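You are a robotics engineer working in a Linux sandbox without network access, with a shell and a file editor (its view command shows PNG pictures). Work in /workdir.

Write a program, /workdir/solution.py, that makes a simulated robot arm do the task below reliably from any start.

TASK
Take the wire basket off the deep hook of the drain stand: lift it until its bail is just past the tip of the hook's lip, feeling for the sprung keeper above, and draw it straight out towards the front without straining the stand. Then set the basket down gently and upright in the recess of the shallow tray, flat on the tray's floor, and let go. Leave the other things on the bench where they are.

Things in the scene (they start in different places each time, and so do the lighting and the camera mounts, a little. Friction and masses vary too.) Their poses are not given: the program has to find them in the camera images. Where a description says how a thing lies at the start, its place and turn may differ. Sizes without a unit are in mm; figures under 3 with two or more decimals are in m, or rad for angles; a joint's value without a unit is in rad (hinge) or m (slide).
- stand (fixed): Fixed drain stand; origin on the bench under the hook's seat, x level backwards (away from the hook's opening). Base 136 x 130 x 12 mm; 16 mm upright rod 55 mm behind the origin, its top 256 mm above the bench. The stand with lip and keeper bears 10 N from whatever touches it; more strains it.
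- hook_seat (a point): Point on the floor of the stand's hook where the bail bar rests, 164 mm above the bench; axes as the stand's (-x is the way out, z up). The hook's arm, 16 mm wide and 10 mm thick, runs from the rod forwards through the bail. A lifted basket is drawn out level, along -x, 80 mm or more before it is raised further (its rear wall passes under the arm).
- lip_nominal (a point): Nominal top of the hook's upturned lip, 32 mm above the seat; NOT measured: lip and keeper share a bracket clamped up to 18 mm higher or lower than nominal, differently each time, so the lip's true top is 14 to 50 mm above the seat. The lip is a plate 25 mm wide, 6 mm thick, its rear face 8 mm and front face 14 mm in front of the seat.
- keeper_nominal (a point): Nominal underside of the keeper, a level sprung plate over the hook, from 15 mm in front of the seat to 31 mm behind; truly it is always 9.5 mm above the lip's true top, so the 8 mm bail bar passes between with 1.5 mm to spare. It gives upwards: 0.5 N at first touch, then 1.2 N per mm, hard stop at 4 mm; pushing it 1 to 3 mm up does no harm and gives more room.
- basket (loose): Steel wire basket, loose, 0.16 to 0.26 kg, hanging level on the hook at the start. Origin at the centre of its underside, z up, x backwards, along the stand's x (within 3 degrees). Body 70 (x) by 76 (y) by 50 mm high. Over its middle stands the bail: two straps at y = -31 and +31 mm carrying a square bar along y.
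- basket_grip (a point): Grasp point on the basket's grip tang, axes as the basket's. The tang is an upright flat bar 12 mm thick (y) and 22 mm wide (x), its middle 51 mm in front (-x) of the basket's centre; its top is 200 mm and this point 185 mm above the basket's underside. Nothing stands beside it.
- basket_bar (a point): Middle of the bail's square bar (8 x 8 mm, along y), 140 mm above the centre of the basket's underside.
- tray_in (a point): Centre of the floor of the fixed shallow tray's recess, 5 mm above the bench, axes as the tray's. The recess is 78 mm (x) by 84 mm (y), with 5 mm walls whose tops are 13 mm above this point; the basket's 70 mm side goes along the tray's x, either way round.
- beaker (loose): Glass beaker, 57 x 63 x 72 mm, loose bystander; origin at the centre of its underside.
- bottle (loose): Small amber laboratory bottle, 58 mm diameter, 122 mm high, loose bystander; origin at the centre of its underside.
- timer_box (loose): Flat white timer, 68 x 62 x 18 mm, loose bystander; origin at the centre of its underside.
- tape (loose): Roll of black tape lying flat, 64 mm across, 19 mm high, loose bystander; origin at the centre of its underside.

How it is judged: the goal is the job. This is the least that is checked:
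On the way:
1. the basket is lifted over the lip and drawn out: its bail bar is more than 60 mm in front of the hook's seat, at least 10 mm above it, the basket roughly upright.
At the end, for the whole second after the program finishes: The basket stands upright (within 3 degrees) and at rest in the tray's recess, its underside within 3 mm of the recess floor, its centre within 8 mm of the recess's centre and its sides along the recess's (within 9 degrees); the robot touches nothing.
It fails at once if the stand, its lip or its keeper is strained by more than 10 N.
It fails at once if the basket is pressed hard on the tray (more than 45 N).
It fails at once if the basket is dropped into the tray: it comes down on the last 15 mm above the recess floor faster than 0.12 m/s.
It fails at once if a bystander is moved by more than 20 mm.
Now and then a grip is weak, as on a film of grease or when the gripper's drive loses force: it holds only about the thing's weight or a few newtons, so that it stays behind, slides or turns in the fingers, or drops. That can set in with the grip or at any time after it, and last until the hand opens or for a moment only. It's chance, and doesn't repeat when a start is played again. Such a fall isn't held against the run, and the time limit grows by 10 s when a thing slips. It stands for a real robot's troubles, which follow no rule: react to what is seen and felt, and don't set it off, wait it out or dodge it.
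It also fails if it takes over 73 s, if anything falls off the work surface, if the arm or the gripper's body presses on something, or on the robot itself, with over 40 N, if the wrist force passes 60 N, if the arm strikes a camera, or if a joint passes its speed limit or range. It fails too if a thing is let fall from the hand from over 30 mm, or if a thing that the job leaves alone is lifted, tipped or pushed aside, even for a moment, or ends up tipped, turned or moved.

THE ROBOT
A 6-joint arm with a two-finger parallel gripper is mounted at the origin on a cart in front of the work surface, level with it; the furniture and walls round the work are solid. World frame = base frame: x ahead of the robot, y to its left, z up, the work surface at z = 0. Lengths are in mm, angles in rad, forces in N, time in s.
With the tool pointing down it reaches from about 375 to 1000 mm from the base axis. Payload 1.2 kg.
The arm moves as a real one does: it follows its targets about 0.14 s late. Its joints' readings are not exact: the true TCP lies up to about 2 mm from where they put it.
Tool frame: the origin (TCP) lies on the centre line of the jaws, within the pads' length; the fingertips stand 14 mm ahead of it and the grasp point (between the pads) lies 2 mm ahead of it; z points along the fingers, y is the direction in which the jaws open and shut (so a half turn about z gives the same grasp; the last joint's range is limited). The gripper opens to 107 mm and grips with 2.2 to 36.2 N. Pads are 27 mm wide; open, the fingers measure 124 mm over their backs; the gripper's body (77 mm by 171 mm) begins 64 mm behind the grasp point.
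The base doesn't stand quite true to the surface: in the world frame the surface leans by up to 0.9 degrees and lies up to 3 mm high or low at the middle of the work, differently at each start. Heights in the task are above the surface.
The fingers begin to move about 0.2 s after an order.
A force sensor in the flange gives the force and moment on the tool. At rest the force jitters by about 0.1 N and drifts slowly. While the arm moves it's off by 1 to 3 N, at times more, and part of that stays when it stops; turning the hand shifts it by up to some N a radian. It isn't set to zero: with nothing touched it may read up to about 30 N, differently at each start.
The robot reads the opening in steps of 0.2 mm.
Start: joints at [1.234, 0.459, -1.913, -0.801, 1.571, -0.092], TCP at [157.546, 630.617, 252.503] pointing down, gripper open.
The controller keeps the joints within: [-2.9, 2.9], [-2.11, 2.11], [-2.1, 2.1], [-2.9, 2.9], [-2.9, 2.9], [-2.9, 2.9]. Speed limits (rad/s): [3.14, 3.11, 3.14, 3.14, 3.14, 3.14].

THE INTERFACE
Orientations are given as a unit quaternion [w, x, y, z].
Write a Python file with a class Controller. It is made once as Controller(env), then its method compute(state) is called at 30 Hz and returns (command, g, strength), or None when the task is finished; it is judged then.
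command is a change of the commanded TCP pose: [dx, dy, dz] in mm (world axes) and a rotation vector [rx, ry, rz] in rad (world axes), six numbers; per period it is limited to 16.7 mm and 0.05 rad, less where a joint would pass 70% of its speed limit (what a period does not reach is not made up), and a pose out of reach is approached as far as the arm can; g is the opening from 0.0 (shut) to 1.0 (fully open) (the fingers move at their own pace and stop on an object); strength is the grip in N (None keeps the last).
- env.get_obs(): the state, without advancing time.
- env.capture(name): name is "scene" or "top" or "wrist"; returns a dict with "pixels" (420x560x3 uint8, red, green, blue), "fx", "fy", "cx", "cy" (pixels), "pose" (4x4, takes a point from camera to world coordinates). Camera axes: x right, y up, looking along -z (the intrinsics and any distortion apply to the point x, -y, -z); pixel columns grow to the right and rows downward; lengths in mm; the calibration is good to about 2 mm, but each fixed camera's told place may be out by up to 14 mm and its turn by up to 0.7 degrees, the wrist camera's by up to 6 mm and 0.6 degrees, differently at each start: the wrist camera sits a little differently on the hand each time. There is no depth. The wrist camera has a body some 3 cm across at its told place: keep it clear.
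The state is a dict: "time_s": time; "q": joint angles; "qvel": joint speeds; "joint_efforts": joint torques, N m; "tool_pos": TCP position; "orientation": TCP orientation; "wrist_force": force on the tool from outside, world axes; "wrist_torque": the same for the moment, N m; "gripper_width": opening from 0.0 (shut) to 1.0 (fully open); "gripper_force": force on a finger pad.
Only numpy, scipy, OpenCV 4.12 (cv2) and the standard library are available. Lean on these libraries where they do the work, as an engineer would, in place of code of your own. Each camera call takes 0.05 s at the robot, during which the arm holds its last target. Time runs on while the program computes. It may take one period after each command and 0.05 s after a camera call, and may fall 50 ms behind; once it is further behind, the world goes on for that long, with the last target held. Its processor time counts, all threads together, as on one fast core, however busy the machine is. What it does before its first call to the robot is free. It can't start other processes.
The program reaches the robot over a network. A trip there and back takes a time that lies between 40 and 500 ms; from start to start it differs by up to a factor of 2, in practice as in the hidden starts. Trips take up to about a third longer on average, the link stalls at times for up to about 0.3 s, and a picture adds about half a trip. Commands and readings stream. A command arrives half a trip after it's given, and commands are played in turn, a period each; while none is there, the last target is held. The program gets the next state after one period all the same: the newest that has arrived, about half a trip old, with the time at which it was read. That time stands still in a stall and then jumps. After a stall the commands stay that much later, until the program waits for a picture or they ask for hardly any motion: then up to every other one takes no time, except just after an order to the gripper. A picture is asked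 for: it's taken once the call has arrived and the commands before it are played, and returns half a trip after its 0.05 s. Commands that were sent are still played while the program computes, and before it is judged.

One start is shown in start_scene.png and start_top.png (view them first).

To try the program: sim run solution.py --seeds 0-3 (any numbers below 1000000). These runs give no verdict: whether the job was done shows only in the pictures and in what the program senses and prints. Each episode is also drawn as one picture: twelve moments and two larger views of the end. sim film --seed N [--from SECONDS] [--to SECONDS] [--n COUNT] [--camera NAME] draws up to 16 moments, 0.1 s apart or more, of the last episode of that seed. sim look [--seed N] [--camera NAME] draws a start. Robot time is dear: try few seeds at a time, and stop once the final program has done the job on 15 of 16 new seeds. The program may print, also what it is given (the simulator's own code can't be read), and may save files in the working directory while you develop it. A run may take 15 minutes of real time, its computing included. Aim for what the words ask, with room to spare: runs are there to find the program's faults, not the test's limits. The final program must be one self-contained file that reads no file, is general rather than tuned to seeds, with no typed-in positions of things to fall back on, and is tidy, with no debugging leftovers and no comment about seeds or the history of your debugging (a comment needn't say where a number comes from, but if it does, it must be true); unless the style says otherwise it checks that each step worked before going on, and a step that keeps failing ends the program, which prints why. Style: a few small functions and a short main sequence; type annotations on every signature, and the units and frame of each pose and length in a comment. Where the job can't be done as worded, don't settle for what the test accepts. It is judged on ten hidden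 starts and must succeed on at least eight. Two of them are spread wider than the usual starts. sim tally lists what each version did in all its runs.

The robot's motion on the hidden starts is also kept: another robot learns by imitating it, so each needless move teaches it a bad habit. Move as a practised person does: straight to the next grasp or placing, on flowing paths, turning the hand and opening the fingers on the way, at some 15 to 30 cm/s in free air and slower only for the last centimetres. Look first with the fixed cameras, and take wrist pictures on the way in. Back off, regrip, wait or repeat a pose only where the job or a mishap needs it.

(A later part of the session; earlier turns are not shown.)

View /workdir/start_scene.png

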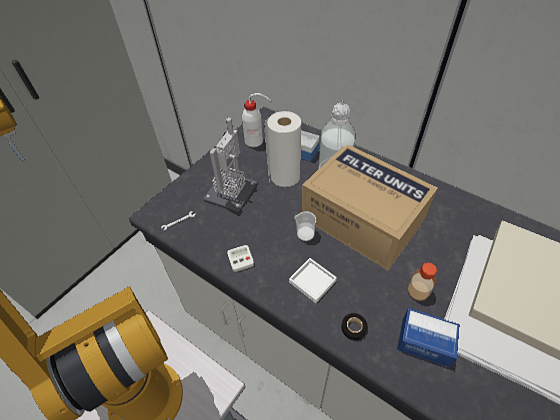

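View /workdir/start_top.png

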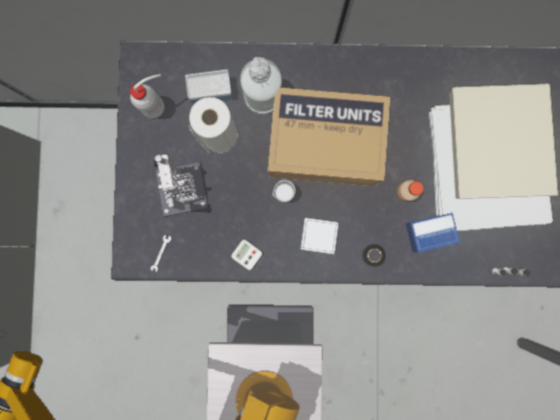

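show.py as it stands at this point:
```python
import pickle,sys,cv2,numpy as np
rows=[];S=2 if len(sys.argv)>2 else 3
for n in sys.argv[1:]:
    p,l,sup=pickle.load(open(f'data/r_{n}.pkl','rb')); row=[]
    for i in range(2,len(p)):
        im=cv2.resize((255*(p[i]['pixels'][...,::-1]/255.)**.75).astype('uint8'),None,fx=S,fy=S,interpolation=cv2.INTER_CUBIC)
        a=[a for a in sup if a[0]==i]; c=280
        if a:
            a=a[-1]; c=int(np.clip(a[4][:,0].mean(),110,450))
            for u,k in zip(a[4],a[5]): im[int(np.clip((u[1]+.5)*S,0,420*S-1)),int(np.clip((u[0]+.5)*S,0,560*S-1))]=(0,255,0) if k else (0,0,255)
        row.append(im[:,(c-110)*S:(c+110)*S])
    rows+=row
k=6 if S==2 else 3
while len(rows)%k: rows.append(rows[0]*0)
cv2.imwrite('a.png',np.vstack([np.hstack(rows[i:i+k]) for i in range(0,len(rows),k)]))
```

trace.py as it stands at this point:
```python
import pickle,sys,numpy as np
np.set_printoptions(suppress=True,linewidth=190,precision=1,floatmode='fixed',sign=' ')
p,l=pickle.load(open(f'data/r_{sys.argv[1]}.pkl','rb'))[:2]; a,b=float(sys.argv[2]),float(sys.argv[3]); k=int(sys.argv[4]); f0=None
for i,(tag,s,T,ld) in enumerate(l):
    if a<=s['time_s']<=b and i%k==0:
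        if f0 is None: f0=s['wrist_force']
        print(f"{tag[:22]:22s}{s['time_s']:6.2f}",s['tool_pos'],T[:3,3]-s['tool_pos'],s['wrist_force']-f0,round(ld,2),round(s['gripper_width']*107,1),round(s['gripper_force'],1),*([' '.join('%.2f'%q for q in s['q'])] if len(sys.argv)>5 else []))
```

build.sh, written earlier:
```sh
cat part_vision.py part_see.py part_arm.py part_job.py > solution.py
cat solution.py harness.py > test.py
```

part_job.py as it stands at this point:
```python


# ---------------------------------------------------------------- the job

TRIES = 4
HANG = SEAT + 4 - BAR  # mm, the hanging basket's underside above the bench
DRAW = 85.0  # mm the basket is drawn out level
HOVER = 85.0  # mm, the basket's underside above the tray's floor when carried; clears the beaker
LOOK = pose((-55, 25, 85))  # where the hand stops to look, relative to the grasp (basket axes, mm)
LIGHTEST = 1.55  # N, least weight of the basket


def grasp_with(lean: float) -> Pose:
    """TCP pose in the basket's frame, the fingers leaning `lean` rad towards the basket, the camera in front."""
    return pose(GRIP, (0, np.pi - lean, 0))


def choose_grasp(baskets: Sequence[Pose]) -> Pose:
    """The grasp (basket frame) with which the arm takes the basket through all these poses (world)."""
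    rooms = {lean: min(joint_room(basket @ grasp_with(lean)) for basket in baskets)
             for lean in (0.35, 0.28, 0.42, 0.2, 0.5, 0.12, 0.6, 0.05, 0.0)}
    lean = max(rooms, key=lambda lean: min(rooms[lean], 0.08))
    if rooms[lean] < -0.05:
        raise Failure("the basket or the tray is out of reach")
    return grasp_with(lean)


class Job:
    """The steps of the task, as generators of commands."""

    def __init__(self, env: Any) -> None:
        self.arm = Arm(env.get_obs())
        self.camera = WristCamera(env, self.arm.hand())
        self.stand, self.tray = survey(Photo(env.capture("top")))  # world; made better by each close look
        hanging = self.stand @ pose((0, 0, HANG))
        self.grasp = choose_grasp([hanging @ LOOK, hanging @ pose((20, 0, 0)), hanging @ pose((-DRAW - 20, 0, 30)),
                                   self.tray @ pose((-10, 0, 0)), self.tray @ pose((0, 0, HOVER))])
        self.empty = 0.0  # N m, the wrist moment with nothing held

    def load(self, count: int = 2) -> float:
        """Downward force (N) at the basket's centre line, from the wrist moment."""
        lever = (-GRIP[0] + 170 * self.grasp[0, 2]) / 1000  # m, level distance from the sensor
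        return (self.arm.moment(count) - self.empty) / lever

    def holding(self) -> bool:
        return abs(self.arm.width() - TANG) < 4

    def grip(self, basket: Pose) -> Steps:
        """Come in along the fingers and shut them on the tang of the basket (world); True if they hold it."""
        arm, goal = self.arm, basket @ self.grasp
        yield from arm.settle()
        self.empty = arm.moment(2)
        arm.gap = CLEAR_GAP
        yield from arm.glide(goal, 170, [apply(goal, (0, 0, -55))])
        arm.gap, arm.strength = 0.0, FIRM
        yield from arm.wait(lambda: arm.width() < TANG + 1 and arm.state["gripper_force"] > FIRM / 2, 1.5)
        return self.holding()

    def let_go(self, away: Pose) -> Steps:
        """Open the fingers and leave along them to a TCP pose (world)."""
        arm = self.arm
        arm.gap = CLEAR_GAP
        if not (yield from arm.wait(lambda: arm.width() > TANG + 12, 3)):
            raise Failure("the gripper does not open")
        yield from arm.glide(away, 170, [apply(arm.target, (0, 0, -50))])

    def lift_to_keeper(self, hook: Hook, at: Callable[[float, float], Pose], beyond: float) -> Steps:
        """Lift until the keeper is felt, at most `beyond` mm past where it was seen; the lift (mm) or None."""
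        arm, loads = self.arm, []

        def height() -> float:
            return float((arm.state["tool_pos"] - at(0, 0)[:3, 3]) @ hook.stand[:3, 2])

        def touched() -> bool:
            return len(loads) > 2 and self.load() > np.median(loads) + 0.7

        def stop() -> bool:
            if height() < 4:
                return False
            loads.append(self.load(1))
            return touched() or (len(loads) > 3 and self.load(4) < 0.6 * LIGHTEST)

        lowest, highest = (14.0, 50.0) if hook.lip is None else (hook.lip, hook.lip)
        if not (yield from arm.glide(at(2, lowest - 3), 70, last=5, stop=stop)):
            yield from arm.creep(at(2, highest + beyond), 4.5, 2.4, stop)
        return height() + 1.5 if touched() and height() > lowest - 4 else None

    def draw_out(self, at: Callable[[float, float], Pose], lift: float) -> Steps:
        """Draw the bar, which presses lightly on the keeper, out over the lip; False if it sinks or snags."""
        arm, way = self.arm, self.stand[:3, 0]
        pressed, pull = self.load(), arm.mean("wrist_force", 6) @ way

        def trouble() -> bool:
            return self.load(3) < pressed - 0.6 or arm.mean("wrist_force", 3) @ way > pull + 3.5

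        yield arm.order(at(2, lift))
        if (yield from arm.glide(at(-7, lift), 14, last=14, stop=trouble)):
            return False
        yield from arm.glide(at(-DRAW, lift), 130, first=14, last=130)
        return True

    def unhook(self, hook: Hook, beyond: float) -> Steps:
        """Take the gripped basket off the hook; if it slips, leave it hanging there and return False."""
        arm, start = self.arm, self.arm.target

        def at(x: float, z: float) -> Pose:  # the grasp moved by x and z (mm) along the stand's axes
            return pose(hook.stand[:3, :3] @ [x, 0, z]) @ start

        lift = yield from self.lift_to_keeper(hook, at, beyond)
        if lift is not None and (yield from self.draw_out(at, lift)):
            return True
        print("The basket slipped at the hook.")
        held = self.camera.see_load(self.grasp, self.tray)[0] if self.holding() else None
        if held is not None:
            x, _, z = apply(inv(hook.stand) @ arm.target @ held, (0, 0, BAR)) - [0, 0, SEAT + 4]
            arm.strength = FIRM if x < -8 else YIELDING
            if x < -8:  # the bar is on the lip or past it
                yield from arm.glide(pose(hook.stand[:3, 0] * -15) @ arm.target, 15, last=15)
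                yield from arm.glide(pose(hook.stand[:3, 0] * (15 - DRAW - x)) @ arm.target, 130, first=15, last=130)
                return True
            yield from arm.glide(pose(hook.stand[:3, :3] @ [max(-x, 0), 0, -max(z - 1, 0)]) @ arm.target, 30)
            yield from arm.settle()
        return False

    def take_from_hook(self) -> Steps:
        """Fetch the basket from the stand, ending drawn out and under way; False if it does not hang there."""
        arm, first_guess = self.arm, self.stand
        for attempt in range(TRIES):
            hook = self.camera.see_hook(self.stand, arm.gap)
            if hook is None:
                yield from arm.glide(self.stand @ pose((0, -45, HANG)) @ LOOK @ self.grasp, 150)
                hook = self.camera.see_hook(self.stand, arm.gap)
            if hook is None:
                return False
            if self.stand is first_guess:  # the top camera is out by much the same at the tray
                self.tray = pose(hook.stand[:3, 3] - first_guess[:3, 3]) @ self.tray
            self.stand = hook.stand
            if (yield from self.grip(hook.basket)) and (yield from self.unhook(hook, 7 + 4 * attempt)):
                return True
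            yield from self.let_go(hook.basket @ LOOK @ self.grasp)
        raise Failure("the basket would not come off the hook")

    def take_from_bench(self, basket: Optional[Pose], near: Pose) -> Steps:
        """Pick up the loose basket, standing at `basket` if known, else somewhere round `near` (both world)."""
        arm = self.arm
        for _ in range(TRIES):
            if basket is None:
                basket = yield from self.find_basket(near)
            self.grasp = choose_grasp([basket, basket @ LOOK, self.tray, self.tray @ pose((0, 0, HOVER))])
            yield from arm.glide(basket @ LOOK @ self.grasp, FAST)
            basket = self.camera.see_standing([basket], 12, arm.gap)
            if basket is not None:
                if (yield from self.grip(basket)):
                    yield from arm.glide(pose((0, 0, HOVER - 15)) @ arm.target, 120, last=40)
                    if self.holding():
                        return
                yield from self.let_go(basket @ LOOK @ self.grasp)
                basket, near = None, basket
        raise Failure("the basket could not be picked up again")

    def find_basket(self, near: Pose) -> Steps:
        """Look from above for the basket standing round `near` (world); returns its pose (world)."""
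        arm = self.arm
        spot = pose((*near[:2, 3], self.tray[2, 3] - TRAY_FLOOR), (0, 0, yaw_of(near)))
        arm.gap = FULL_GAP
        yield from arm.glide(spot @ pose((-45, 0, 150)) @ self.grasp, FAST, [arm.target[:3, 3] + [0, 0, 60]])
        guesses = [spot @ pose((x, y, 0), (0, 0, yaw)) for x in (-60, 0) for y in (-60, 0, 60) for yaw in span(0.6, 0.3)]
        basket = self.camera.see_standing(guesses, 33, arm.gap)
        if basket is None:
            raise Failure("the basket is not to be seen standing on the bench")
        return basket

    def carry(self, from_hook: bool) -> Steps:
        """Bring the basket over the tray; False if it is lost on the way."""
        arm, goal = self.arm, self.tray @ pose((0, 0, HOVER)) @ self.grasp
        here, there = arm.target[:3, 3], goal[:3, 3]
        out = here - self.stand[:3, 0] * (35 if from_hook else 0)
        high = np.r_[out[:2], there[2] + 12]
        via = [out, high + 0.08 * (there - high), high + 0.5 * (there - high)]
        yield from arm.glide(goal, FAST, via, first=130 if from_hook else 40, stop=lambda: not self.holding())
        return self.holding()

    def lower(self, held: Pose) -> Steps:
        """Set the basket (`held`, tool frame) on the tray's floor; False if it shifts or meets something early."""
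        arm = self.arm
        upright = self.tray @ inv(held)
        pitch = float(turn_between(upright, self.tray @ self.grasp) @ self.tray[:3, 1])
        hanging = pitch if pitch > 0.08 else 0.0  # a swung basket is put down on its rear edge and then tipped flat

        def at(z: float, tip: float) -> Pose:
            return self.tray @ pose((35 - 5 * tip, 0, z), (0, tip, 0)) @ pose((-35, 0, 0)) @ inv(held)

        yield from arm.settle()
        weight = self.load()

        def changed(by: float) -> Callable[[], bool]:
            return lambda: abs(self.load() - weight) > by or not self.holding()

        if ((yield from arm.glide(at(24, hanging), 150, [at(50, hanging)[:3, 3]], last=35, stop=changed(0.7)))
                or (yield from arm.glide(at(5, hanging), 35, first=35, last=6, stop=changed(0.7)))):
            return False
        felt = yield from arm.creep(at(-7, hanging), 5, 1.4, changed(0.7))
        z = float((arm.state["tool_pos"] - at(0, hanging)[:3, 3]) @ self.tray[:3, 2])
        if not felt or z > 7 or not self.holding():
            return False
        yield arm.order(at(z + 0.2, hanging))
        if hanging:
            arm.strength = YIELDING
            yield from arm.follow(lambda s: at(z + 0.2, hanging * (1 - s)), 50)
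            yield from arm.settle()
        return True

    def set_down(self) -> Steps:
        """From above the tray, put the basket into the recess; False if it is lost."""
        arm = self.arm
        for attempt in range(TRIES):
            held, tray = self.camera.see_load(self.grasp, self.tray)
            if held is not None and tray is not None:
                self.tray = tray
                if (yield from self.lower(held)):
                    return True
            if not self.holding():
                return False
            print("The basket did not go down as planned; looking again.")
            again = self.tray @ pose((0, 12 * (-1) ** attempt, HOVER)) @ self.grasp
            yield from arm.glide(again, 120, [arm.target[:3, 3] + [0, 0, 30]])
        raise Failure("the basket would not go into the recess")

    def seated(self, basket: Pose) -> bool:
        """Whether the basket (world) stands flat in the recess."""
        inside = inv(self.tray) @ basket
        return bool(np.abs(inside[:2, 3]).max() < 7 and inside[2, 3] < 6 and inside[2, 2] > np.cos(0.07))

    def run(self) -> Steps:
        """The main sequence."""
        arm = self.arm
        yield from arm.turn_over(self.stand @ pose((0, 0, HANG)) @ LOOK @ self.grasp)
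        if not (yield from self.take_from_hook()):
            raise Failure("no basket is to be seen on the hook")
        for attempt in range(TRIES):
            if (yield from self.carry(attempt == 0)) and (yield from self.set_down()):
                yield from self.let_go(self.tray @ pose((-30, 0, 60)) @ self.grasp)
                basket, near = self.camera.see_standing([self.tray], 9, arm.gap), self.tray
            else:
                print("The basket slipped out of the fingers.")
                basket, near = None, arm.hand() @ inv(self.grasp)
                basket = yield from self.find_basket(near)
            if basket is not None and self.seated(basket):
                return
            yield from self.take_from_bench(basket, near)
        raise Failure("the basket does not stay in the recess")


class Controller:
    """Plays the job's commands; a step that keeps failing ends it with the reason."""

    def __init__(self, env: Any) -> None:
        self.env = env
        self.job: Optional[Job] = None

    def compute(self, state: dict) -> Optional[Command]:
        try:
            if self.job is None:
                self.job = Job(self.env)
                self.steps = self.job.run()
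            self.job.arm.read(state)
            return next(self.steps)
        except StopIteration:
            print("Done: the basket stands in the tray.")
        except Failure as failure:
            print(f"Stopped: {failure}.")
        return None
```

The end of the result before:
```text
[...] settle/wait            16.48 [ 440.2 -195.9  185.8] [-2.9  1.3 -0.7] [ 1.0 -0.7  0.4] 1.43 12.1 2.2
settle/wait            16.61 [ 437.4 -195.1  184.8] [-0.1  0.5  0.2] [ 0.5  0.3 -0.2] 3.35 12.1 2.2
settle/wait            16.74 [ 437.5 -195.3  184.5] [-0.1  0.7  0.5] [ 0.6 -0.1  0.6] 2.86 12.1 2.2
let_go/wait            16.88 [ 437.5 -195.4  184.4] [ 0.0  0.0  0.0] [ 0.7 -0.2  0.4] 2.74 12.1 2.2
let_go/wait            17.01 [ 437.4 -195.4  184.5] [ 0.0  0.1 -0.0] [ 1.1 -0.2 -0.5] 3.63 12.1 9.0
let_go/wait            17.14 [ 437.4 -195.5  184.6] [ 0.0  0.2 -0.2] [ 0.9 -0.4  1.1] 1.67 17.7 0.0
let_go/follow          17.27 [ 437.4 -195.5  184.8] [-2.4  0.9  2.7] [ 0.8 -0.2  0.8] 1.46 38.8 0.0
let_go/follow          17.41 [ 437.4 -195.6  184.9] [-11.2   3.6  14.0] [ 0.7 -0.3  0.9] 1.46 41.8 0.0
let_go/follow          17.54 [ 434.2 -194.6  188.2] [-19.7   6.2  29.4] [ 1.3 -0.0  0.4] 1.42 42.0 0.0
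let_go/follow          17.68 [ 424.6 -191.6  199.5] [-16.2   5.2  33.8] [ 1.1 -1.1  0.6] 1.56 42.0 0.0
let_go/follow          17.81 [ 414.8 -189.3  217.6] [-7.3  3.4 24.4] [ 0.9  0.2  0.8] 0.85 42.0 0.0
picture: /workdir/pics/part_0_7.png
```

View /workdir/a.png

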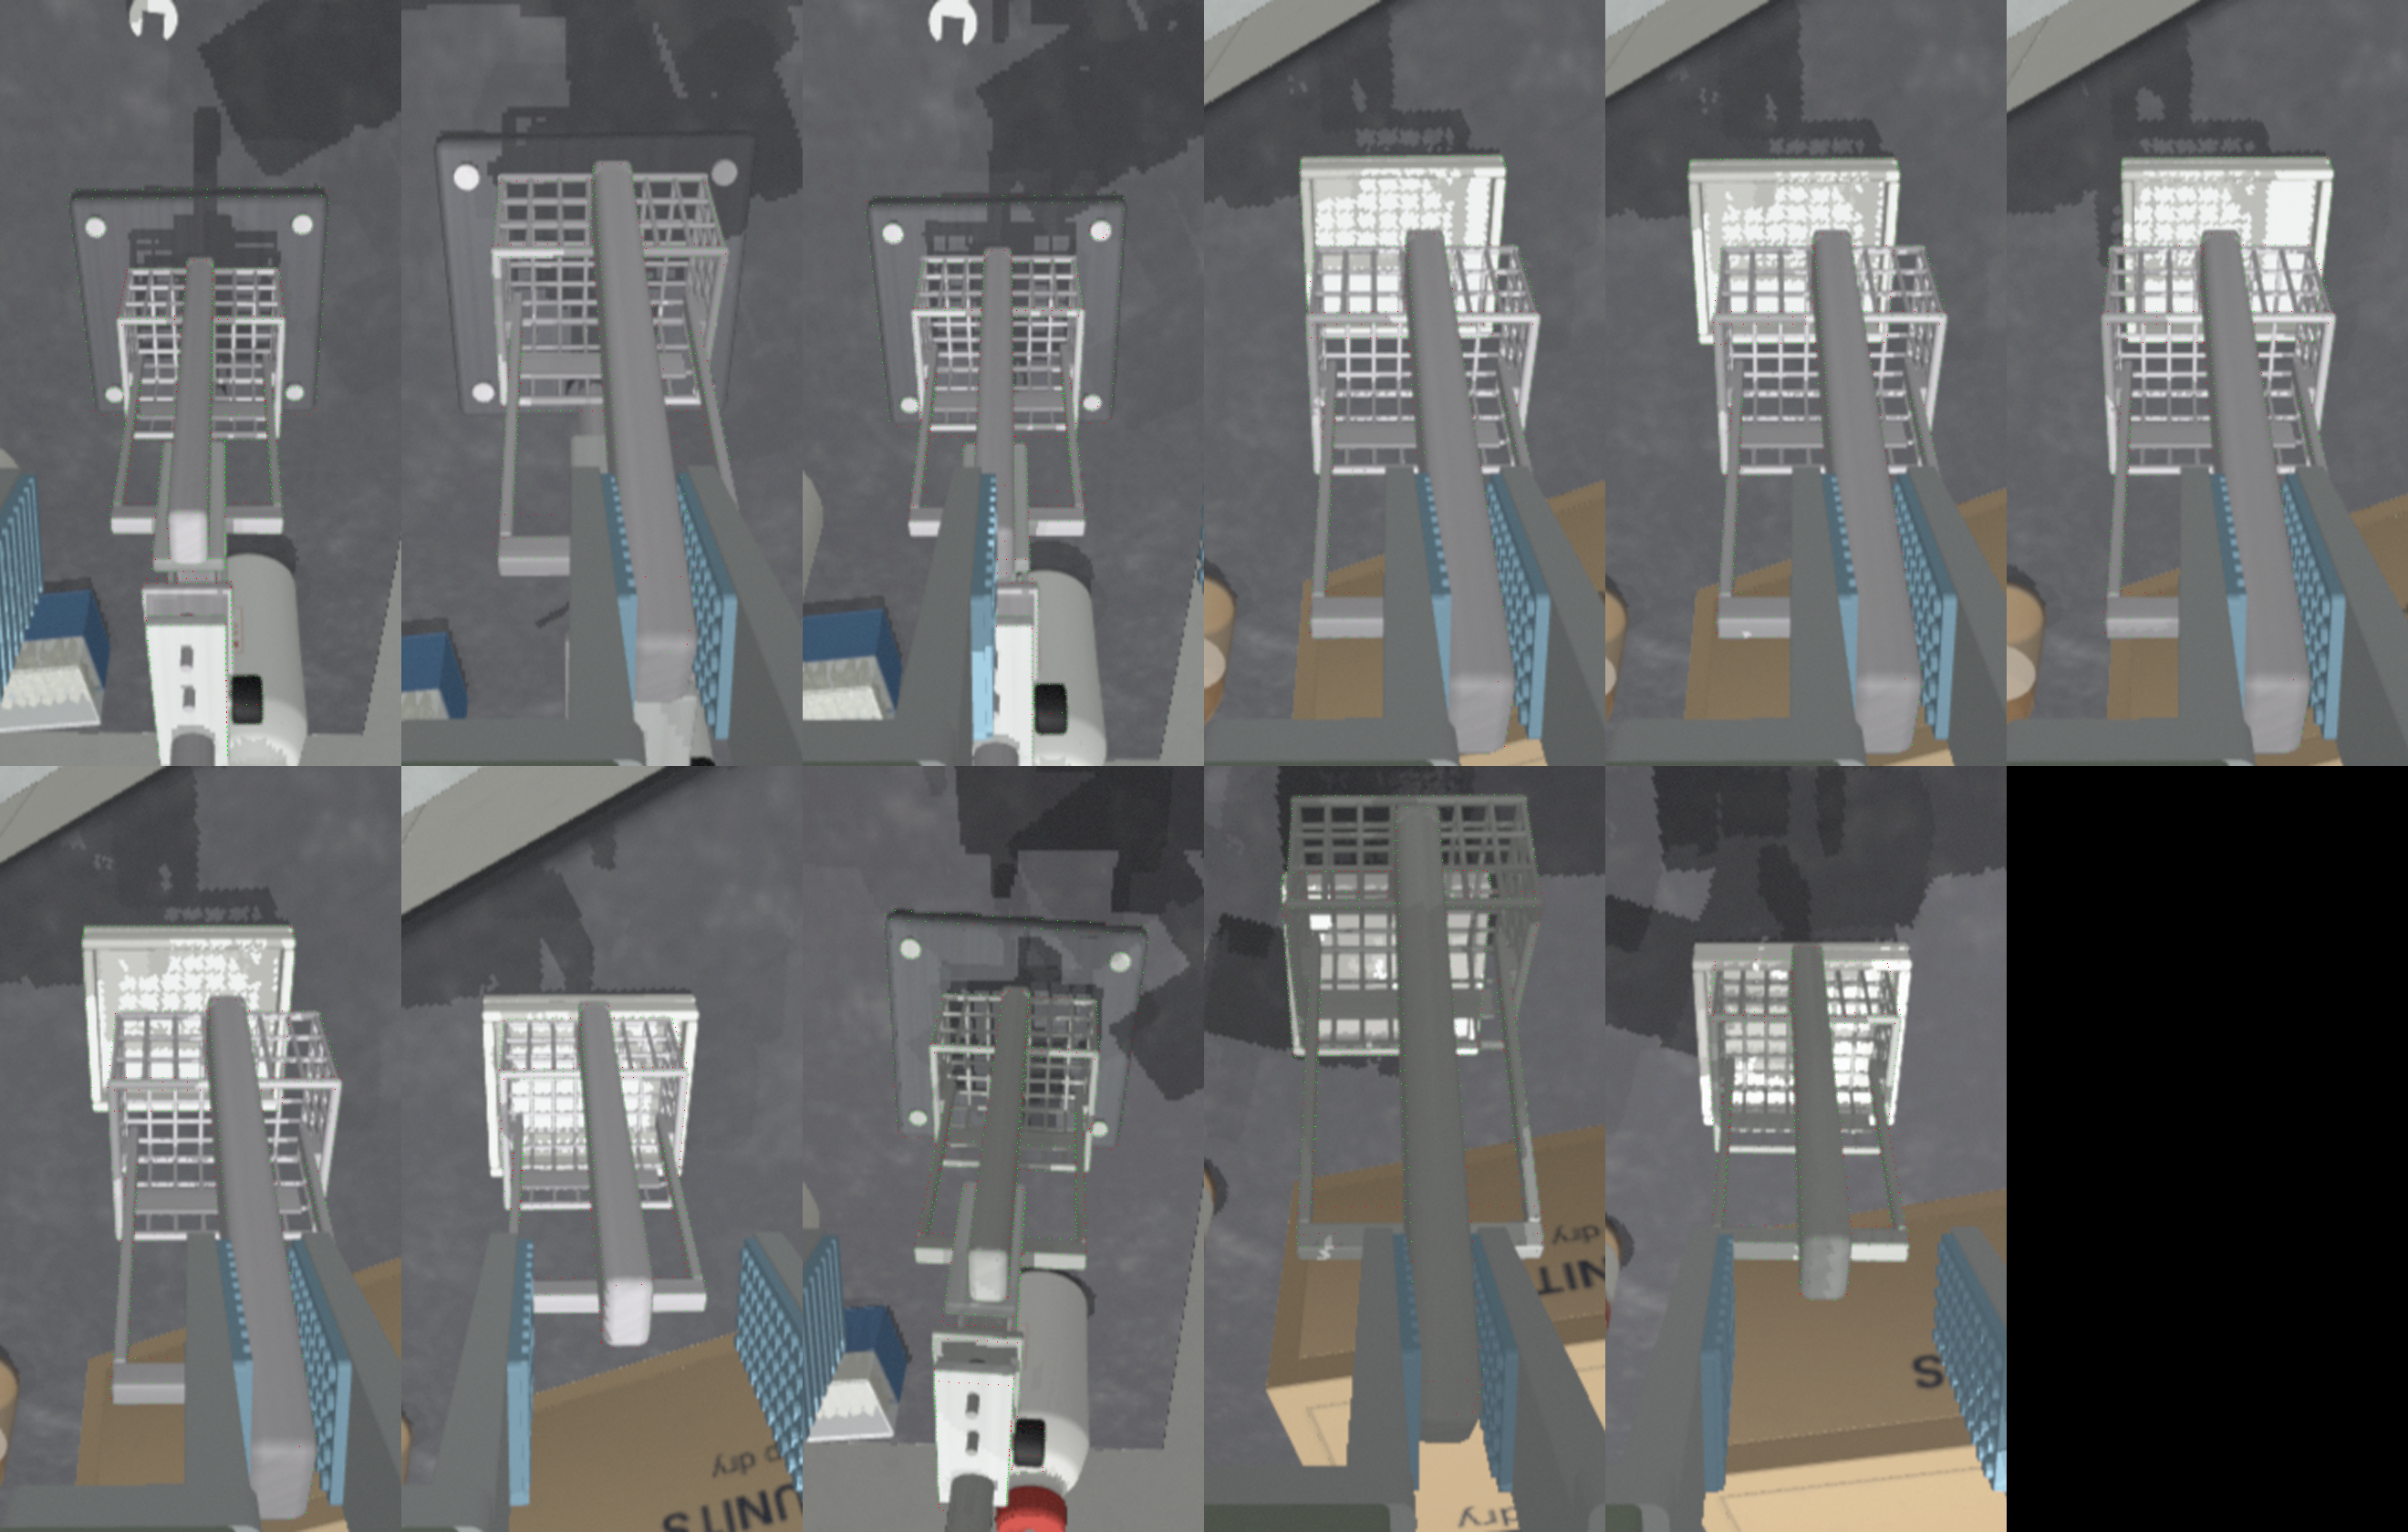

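```bash
cd /workdir; python3 - <<'E'
s=open('part_job.py').read()
i=s.index("        weight = self.load()\n"); j=s.index("        z = float((arm.state")
s=s[:i]+'''        loads = [self.load() + 10 * min(pitch - hanging, 0)]  # levelling the basket shifts the moment

        def eased() -> bool:
            return self.load(3) < loads[0] - 0.8 or not self.holding()

        def landed() -> bool:
            loads.append(self.load(1))
            return self.load() < np.median(loads) - 0.6 or eased()

        if ((yield from arm.glide(at(24, hanging), 70 if hanging else 150, [at(50, hanging)[:3, 3]], last=35, stop=eased))
                or (yield from arm.glide(at(5, hanging), 35, first=35, last=6, stop=eased))):
            return False
        felt = yield from arm.creep(at(-9, hanging), 5, 1.4, landed)
'''+s[j:]
s=s.replace('arm.state["gripper_force"] > FIRM / 2','arm.state["gripper_force"] > 1')
s=s.replace('''        yield from arm.glide(away, 170,''','''        arm.gap = FULL_GAP if again else CLEAR_GAP
        yield from arm.glide(away, 170,''').replace('def let_go(self, away: Pose) -> Steps:\n        """Open the fingers and leave along them to a TCP pose (world)."""','def let_go(self, away: Pose, again: bool = True) -> Steps:\n        """Open the fingers and leave along them to a TCP pose (world), opening wide if it is to look `again`."""')
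s=s.replace("pose((-30, 0, 60)) @ self.grasp)","pose((-30, 0, 60)) @ self.grasp, again=False)")
open('part_job.py','w').write(s)
E
sh build.sh; sim run test.py --seeds 8-15 | grep -v -e drawn -e printed
```

```text
seed 8: ran (15.92 s, 0.28 s of it while the program computed)
  peaks (forces smoothed over 0.04 s; joint_speed as a share of its limit): {'wrist_N': 7.16, 'joint_speed': 0.49}
    Done: the basket stands in the tray.
    92969641 lean 0.35 stand [537.8 332.3   0. ] tray [ 475.5 -158.4    4.3] maxq3 1.91 maxq4 2.34
      pic (2, 'B') 0.79 [ -2.1   9.5   0.    0.   -0.1  -1.1   0.5  -1.2  -0.2  -0.7 -10.8]
      pic (2, 'K') 0.73 
      pic (3, 'B') 0.72 [ 1.2  0.1 -0.7 -0.1  0.2  0.2  6.5  2.5 -0.7 -0.   0.   0.6]
      pic (3, 'T') 0.89 
      pic (4, 'B') 0.77 [-0.2 -0.8  1.5 -0.   0.1 -0.3]
seed 9: ran (14.41 s, 0.33 s of it while the program computed)
  peaks (forces smoothed over 0.04 s; joint_speed as a share of its limit): {'wrist_N': 5.6, 'joint_speed': 0.49}
    Done: the basket stands in the tray.
    91899910 lean 0.35 stand [512.1 152.2  -2.9] tray [ 473.7 -172.5    2.6] maxq3 2.00 maxq4 2.22
      pic (2, 'B') 0.71 [-18.2  -1.5  -2.9  -0.1   0.4   4.5   0.9   4.3   0.1   1.2 -13.3]
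      pic (2, 'K') 0.75 
      pic (3, 'B') 0.69 [ 0.6 -0.1 -1.8 -0.   2.5  0.1  3.1  2.4  0.5 -0.   0.   0.9]
      pic (3, 'T') 0.90 
      pic (4, 'B') 0.71 [ 0.  -0.6  1.1 -0.5  0.5  1. ]
seed 10: ran (15.67 s, 0.32 s of it while the program computed)
  peaks (forces smoothed over 0.04 s; joint_speed as a share of its limit): {'wrist_N': 7.44, 'joint_speed': 0.51}
    Done: the basket stands in the tray.
    92606339 lean 0.35 stand [571.8 210.1   2.5] tray [467.4 -95.7   5.9] maxq3 1.93 maxq4 2.38
      pic (2, 'B') 0.76 [-1.7 -3.1  2.5  0.3 -0.   0.2  0.4 -4.5  0.2  1.2 -1.6]
      pic (2, 'K') 0.81 
      pic (3, 'B') 0.66 [ 2.1 -0.1 -0.8  0.  -0.   0.1  4.9 -3.3 -1.6 -0.   0.1  1. ]
      pic (3, 'T') 0.89 
      pic (4, 'B') 0.69 [-1.6 -0.7  0.3  0.2  0.  -0.1]
seed 11: ran (16.57 s, 0.33 s of it while the program computed)
  peaks (forces smoothed over 0.04 s; joint_speed as a share of its limit): {'wrist_N': 5.71, 'joint_speed': 0.5}
    Done: the basket stands in the tray.
    94615974 lean 0.35 stand [516.8 141.   -4.3] tray [ 462.3 -144.3    1.5] maxq3 1.97 maxq4 2.26
      pic (2, 'B') 0.70 [15.3  2.4 -4.3 -0.2 -0.4  1.2 -0.9  5.4 -0.2 -1.7 17.6]
      pic (2, 'K') 0.59 
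      pic (3, 'B') 0.77 [ 2.4 -0.1 -1.2  0.1  0.1  0.3  3.4  2.3  0.8 -0.   0.   0.7]
      pic (3, 'T') 0.90 
      pic (4, 'B') 0.70 [-3.7 -1.2  0.4 -0.4  1.1  0. ]
seed 12: ran (17.0 s, 0.24 s of it while the program computed)
  peaks (forces smoothed over 0.04 s; joint_speed as a share of its limit): {'wrist_N': 5.13, 'joint_speed': 0.52}
    Done: the basket stands in the tray.
    90499909 lean 0.35 stand [552.6 358.7  -1.9] tray [ 509.6 -221.5    5.6] maxq3 1.91 maxq4 2.60
      pic (2, 'B') 0.71 [ -3.6 -12.9  -1.9  -0.4  -0.3   0.9  -1.2  -3.6  -0.3  -2.   17.2]
      pic (2, 'K') 0.73 
      pic (3, 'B') 0.69 [-0.4 -0.2 -0.5 -0.  -0.2  0.1  4.6  3.3  2.6 -0.  -0.   0.9]
      pic (3, 'T') 0.93 
      pic (4, 'B') 0.75 [ 0.9 -1.5  0.9 -0.4 -0.6 -0.1]
seed 13: ran (16.2 s, 0.31 s of it while the program computed)
  peaks (forces smoothed over 0.04 s; joint_speed as a share of its limit): {'wrist_N': 5.5, 'joint_speed': 0.51}
    Done: the basket stands in the tray.
    93772194 lean 0.35 stand [589.4 153.2  -0.9] tray [ 504.1 -301.7    2.7] maxq3 1.91 maxq4 2.37
      pic (2, 'B') 0.72 [-13.8 -11.8  -0.9   0.1   0.2   3.9  -0.3   5.4   0.1  -2.2  16.8]
      pic (2, 'K') 0.77 
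      pic (3, 'B') 0.68 [-0.1 -0.2  0.5  0.1  0.   0.1 -0.1  4.7 -1.4 -0.   0.1  0.4]
      pic (3, 'T') 0.93 
      pic (4, 'B') 0.69 [ 1.8 -0.5  0.  -0.   0.1 -0.3]
seed 14: ran (16.22 s, 0.33 s of it while the program computed)
  peaks (forces smoothed over 0.04 s; joint_speed as a share of its limit): {'wrist_N': 6.42, 'joint_speed': 0.47}
    Done: the basket stands in the tray.
    92450614 lean 0.2 stand [502.  116.2  -2.8] tray [ 471.7 -256.2    4.1] maxq3 1.96 maxq4 2.43
      pic (2, 'B') 0.76 [  0.6 -14.1  -2.8  -0.4   0.    1.7  -0.1   0.3  -0.2   0.6   0.9]
      pic (2, 'K') 0.72 
      pic (3, 'B') 0.74 [-1.  -0.1  0.9 -0.1 -0.3  0.   0.   0.   0.   0.   0.   0. ]
      pic (3, 'T') 0.88 
      pic (4, 'B') 0.72 [-0.6 -1.3  1.3 -0.5 -0.4  0.5]
seed 15: ran (15.74 s, 0.24 s of it while the program computed)
  peaks (forces smoothed over 0.04 s; joint_speed as a share of its limit): {'wrist_N': 4.79, 'joint_speed': 0.51}
    Done: the basket stands in the tray.
    94762558 lean 0.35 stand [533.1 139.8  -1.5] tray [492.9 -34.9   2.4] maxq3 1.91 maxq4 2.30
      pic (2, 'B') 0.71 [ 3.  -5.5 -1.5  0.5 -0.2  1.8 -0.2 -5.  -0.3 -1.1  2.1]
      pic (2, 'K') 0.65 
      pic (3, 'B') 0.78 [-0.4  0.1  0.2 -0.  -0.1  0.3  2.4 -1.4 -1.1 -0.   0.   0.2]
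      pic (3, 'T') 0.84 
      pic (4, 'B') 0.72 [ 0.8  0.1  0.8  0.5 -0.9 -0.8]
8 run
```

```bash
cd /workdir; python3 show.py 94615974; cp a.png b.png; python3 show.py 91899910; python3 trace.py 91899910 4.9 9.5 3; python3 trace.py 94615974 4.9 6.2 3; python3 trace.py 94615974 13 15.5 3
```

View /workdir/b.png

```text
grip/follow             4.99 [ 455.7  141.4  226.9] [  9.2   1.2 -23.7] [ 0.0  0.0  0.0] -0.18 42.2 0.0
grip/wait               5.09 [ 460.5  140.9  214.0] [  4.7   1.7 -11.4] [ 0.5  0.5  0.0] -0.13 42.0 0.0
grip/wait               5.19 [ 463.4  141.5  205.7] [ 1.7  1.2 -3.2] [-0.6  0.7 -0.4] -0.13 42.0 0.0
grip/wait               5.29 [ 464.7  141.9  202.9] [ 0.5  0.8 -0.3] [-0.1  0.5 -0.1] -0.15 42.0 0.0
grip/wait               5.39 [ 465.2  142.0  202.7] [ 0.0  0.6 -0.1] [ 0.2  0.7  0.1] -0.17 37.5 0.0
grip/wait               5.49 [ 465.3  142.0  202.7] [-0.2  0.6 -0.1] [-0.4  0.6  0.0] -0.13 19.2 0.0
lift_to_keeper/follow   5.59 [ 465.4  142.1  202.6] [ 0.0  0.6  1.9] [-0.4  0.3  0.2] 0.01 11.9 36.0
lift_to_keeper/follow   5.69 [ 465.4  142.1  202.6] [ 0.9  0.9  8.5] [-0.6  0.7  0.1] -0.05 11.9 36.0
lift_to_keeper/follow   5.79 [ 465.6  142.1  203.2] [  1.5   1.1  14.2] [ 0.0  0.7 -2.4] 1.75 11.9 36.0
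lift_to_keeper/creep    5.89 [ 466.0  142.2  207.1] [  1.2   1.1  11.2] [-0.1  0.3 -2.8] 1.88 11.9 36.0
lift_to_keeper/creep    5.99 [ 467.1  142.3  213.5] [ 0.1  0.9  4.8] [ 0.4  1.5 -1.6] 1.51 11.9 36.0
lift_to_keeper/creep    6.09 [ 467.6  142.4  217.2] [-0.4  0.9  1.4] [ 0.4  0.8 -1.2] 1.38 11.9 36.0
lift_to_keeper/creep    6.19 [ 467.5  142.4  217.9] [-0.3  0.9  1.2] [-0.2  1.0 -2.0] 1.68 11.9 36.0
lift_to_keeper/creep    6.29 [ 467.4  142.5  218.0] [-0.2  0.8  1.5] [-0.2  1.0 -2.1] 1.67 11.9 36.0
lift_to_keeper/creep    6.39 [ 467.4  142.5  218.3] [-0.2  0.7  1.7] [-0.4  0.7 -2.1] 1.72 11.9 36.0
lift_to_keeper/creep    6.49 [ 467.4  142.6  218.7] [-0.2  0.7  1.7] [ 0.3  0.8 -1.9] 1.69 11.9 36.0
lift_to_keeper/creep    6.59 [ 467.4  142.6  219.2] [-0.2  0.7  1.6] [-0.1  1.3 -2.7] 2.04 11.9 36.0
unhook/draw_out         6.69 [ 467.4  142.6  219.6] [-0.2  0.7  1.5] [ 0.1  0.7 -3.3] 2.43 11.9 36.0
draw_out/follow         6.79 [ 467.4  142.6  220.1] [-1.5  0.3  1.1] [-0.0  0.9 -3.9] 2.81 11.9 36.0
draw_out/follow         6.89 [ 467.4  142.6  220.4] [-2.9 -0.1  0.7] [ 0.1  0.6 -4.4] 3.21 11.9 36.0
draw_out/follow         6.99 [ 466.8  142.5  220.8] [-3.6 -0.4  0.4] [-0.2  0.6 -4.2] 3.26 11.9 36.0
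draw_out/follow         7.09 [ 465.4  142.3  220.8] [-3.5 -0.6  0.4] [ 0.3  0.7 -4.4] 3.47 11.9 36.0
draw_out/follow         7.19 [ 464.0  141.9  220.9] [-3.5 -0.6  0.3] [ 0.8  0.3 -4.7] 3.58 11.9 36.0
draw_out/follow         7.29 [ 462.6  141.5  220.9] [-3.5 -0.5  0.3] [ 0.6  0.7 -4.7] 3.58 11.9 36.0
draw_out/follow         7.39 [ 461.3  141.0  220.9] [-3.8 -0.5  0.3] [ 0.0  0.7 -4.1] 3.61 11.9 36.0
draw_out/follow         7.49 [ 460.0  140.6  220.9] [-9.7 -2.1  0.4] [ 0.1  0.6 -4.5] 3.55 11.9 36.0
draw_out/follow         7.59 [ 458.4  140.1  220.8] [-20.0  -5.0   0.6] [ 0.3  0.9 -4.2] 3.11 11.9 36.0
draw_out/follow         7.69 [ 453.4  138.6  220.4] [-27.5  -7.2   1.0] [ 0.6  0.6 -3.8] 2.53 11.9 36.0
draw_out/follow         7.79 [ 443.6  135.9  220.6] [-30.2  -8.0   0.9] [ 0.6  0.8 -2.0] 1.73 11.9 36.0
draw_out/follow         7.89 [ 431.9  132.5  221.4] [-31.0  -8.2   0.2] [-0.1  1.4 -3.2] 1.71 11.9 36.0
draw_out/follow         7.99 [ 419.6  128.9  221.7] [-31.2  -8.2  -0.1] [ 0.0  1.1 -1.8] 1.61 11.9 36.0
carry/follow            8.09 [ 407.2  125.4  221.9] [-28.4  -7.6   0.3] [-0.2  0.7 -1.8] 1.67 11.9 36.0
carry/follow            8.19 [ 394.8  121.8  222.0] [-28.6 -14.1   8.6] [ 0.1 -0.3 -2.3] 1.78 11.9 36.0
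carry/follow            8.29 [ 384.0  118.5  222.5] [-20.9 -28.5  20.2] [ 0.4  0.5 -1.4] 1.38 11.9 36.0
carry/follow            8.39 [ 372.4  111.0  226.8] [ -6.5 -43.9  25.9] [-0.8  1.3 -3.8] 2.19 11.9 36.0
carry/follow            8.49 [ 365.9   97.2  237.2] [  5.4 -54.8  22.1] [-1.1  1.4 -1.1] 2.32 11.9 36.0
carry/follow            8.59 [ 365.5   77.7  248.0] [ 12.3 -60.0  15.4] [-1.6  2.1 -1.0] 1.95 11.9 36.0
carry/follow            8.69 [ 369.4   54.6  256.0] [ 15.3 -61.8   9.7] [ 0.6  2.2 -1.7] 0.38 11.9 14.1
carry/follow            8.79 [ 374.9   30.3  261.3] [ 17.0 -62.6   5.6] [ 0.7  2.0 -0.7] -0.64 11.9 36.0
carry/follow            8.89 [ 381.5    5.5  265.0] [ 17.5 -62.7   2.1] [ 3.7  2.1 -1.2] 1.68 11.9 36.0
carry/follow            8.99 [388.5 -19.5 267.0] [ 17.9 -62.7  -0.2] [ 2.1  1.6 -2.3] 1.67 11.9 36.0
carry/follow            9.09 [395.6 -44.5 267.7] [ 17.6 -60.9  -1.7] [-0.3  0.2 -2.7] 1.55 11.9 36.0
carry/follow            9.19 [402.9 -69.5 267.7] [ 15.8 -54.4  -2.4] [ 1.6  1.5 -2.1] 1.62 11.9 36.0
carry/follow            9.29 [409.8 -93.5 267.1] [ 12.8 -44.0  -2.4] [ 2.2  0.4 -2.0] 1.4 11.9 36.0
carry/follow            9.39 [ 415.6 -114.1  266.2] [  9.5 -32.0  -1.9] [ 2.0  0.7 -2.1] 1.33 11.9 36.0
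carry/follow            9.49 [ 420.1 -130.3  265.4] [  5.9 -18.8  -1.3] [ 1.5  0.2 -2.3] 1.31 11.9 36.0
grip/follow             4.99 [ 443.8  165.7  243.9] [ 20.0  -7.2 -36.8] [ 0.0  0.0  0.0] -0.12 42.5 0.0
grip/follow             5.09 [ 452.4  162.0  230.0] [ 13.9  -4.1 -29.1] [-2.3  1.4  0.1] -0.04 42.0 0.0
grip/wait               5.19 [ 459.1  159.4  216.6] [  7.4  -1.6 -16.5] [-0.1  2.0 -0.2] -0.05 42.0 0.0
grip/wait               5.29 [ 463.5  158.0  206.5] [ 3.0 -0.2 -6.3] [-0.2  1.1 -0.5] 0.01 42.0 0.0
grip/wait               5.39 [ 465.6  157.4  201.3] [ 0.9  0.4 -1.1] [-0.7  2.0 -0.2] 0.05 42.0 0.0
grip/wait               5.49 [ 466.4  157.4  200.3] [ 0.2  0.4 -0.2] [-0.5  1.4 -0.1] 0.07 41.7 0.0
grip/wait               5.59 [ 466.6  157.4  200.2] [-0.1  0.4 -0.1] [-0.9  1.3 -0.2] 0.07 27.4 0.0
lift_to_keeper/follow   5.69 [ 466.7  157.4  200.2] [-0.2  0.4  0.6] [-0.6  1.3  0.3] 0.02 11.9 36.0
lift_to_keeper/follow   5.79 [ 466.7  157.4  200.2] [ 0.0  0.4  6.3] [-0.9  1.3  0.3] 0.16 11.9 36.0
lift_to_keeper/follow   5.89 [ 466.7  157.4  200.2] [  0.3   0.4  13.3] [-0.8  1.2  0.4] 0.2 11.9 36.0
lift_to_keeper/follow   5.99 [ 466.7  157.3  201.2] [  0.5   0.4  19.3] [-0.5  1.1 -2.5] 2.03 11.9 36.0
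lift_to_keeper/follow   6.09 [ 466.9  157.2  206.3] [  0.7   0.5  21.2] [-0.8  1.1 -1.8] 1.92 11.9 36.0
lift_to_keeper/follow   6.19 [ 467.3  157.2  213.5] [  0.5   0.5  20.9] [-0.5  1.7 -1.7] 1.73 11.9 36.0
lower/creep            13.03 [ 410.3 -147.1  183.2] [-0.2  1.0 -1.3] [ 0.0  0.0  0.0] 1.75 11.9 36.0
lower/creep            13.13 [ 410.3 -147.1  182.7] [-0.2  1.0 -1.3] [-0.1  0.5  0.1] 1.8 11.9 36.0
lower/creep            13.23 [ 410.3 -147.1  182.2] [-0.2  1.0 -1.3] [-0.1  0.4 -0.3] 1.75 11.9 36.0
lower/creep            13.33 [ 410.3 -147.1  181.7] [-0.2  1.0 -1.3] [ 0.1  0.4 -0.1] 1.78 11.9 36.0
lower/creep            13.43 [ 410.3 -147.1  181.2] [-0.2  1.0 -1.3] [ 0.2  0.3 -0.2] 1.79 11.9 36.0
lower/creep            13.53 [ 410.3 -147.1  180.7] [-0.2  1.0 -1.3] [-0.1  0.1 -0.0] 1.77 11.9 36.0
lower/creep            13.63 [ 410.3 -147.1  180.2] [-0.2  1.0 -1.3] [-0.3 -0.1  0.1] 1.75 11.9 36.0
lower/creep            13.73 [ 410.3 -147.1  179.7] [-0.2  1.0 -1.3] [ 0.1  0.1  0.0] 1.76 11.9 36.0
lower/creep            13.83 [ 410.3 -147.1  179.2] [-0.2  1.0 -1.3] [-0.7  0.1  0.7] 1.49 11.9 36.0
let_go/wait            13.93 [ 410.3 -147.0  179.0] [-0.2  0.9  0.3] [-1.3  0.7  4.3] -0.75 11.9 36.0
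let_go/wait            14.03 [ 410.3 -147.0  178.8] [-0.2  0.8  0.5] [-1.8  0.8  7.2] -2.61 11.9 36.0
let_go/wait            14.13 [ 410.3 -147.0  178.8] [-0.2  0.8  0.5] [-1.4  0.6  7.1] -3.06 11.9 36.0
let_go/wait            14.23 [ 410.3 -147.0  178.8] [-0.2  0.8  0.5] [-0.9  0.7  3.5] -1.62 12.1 2.7
let_go/follow          14.33 [ 410.3 -147.0  178.7] [-0.5  0.9  1.2] [-0.0  0.1  1.4] 0.07 26.4 0.0
let_go/follow          14.43 [ 410.3 -147.0  178.7] [-2.5  0.8  6.9] [-0.3  0.1  1.6] -0.02 39.8 0.0
let_go/follow          14.53 [ 410.2 -147.0  178.8] [-6.7  0.6 18.0] [ 0.2 -0.2  1.6] 0.0 41.7 0.0
let_go/follow          14.63 [ 409.4 -146.7  180.4] [-12.4   0.1  31.7] [ 0.4  0.4  1.4] 0.01 42.0 0.0
let_go/follow          14.73 [ 407.1 -146.8  186.9] [-16.7  -0.0  39.1] [-0.2  0.9  0.5] -0.01 42.0 0.0
let_go/follow          14.83 [ 402.6 -147.2  198.9] [-17.3   0.0  35.9] [ 0.1  1.6  1.0] -0.07 42.0 0.0
let_go/follow          14.93 [ 396.6 -147.7  213.8] [-14.1   0.3  24.7] [ 0.9  0.7  2.1] -0.05 42.0 0.0
```

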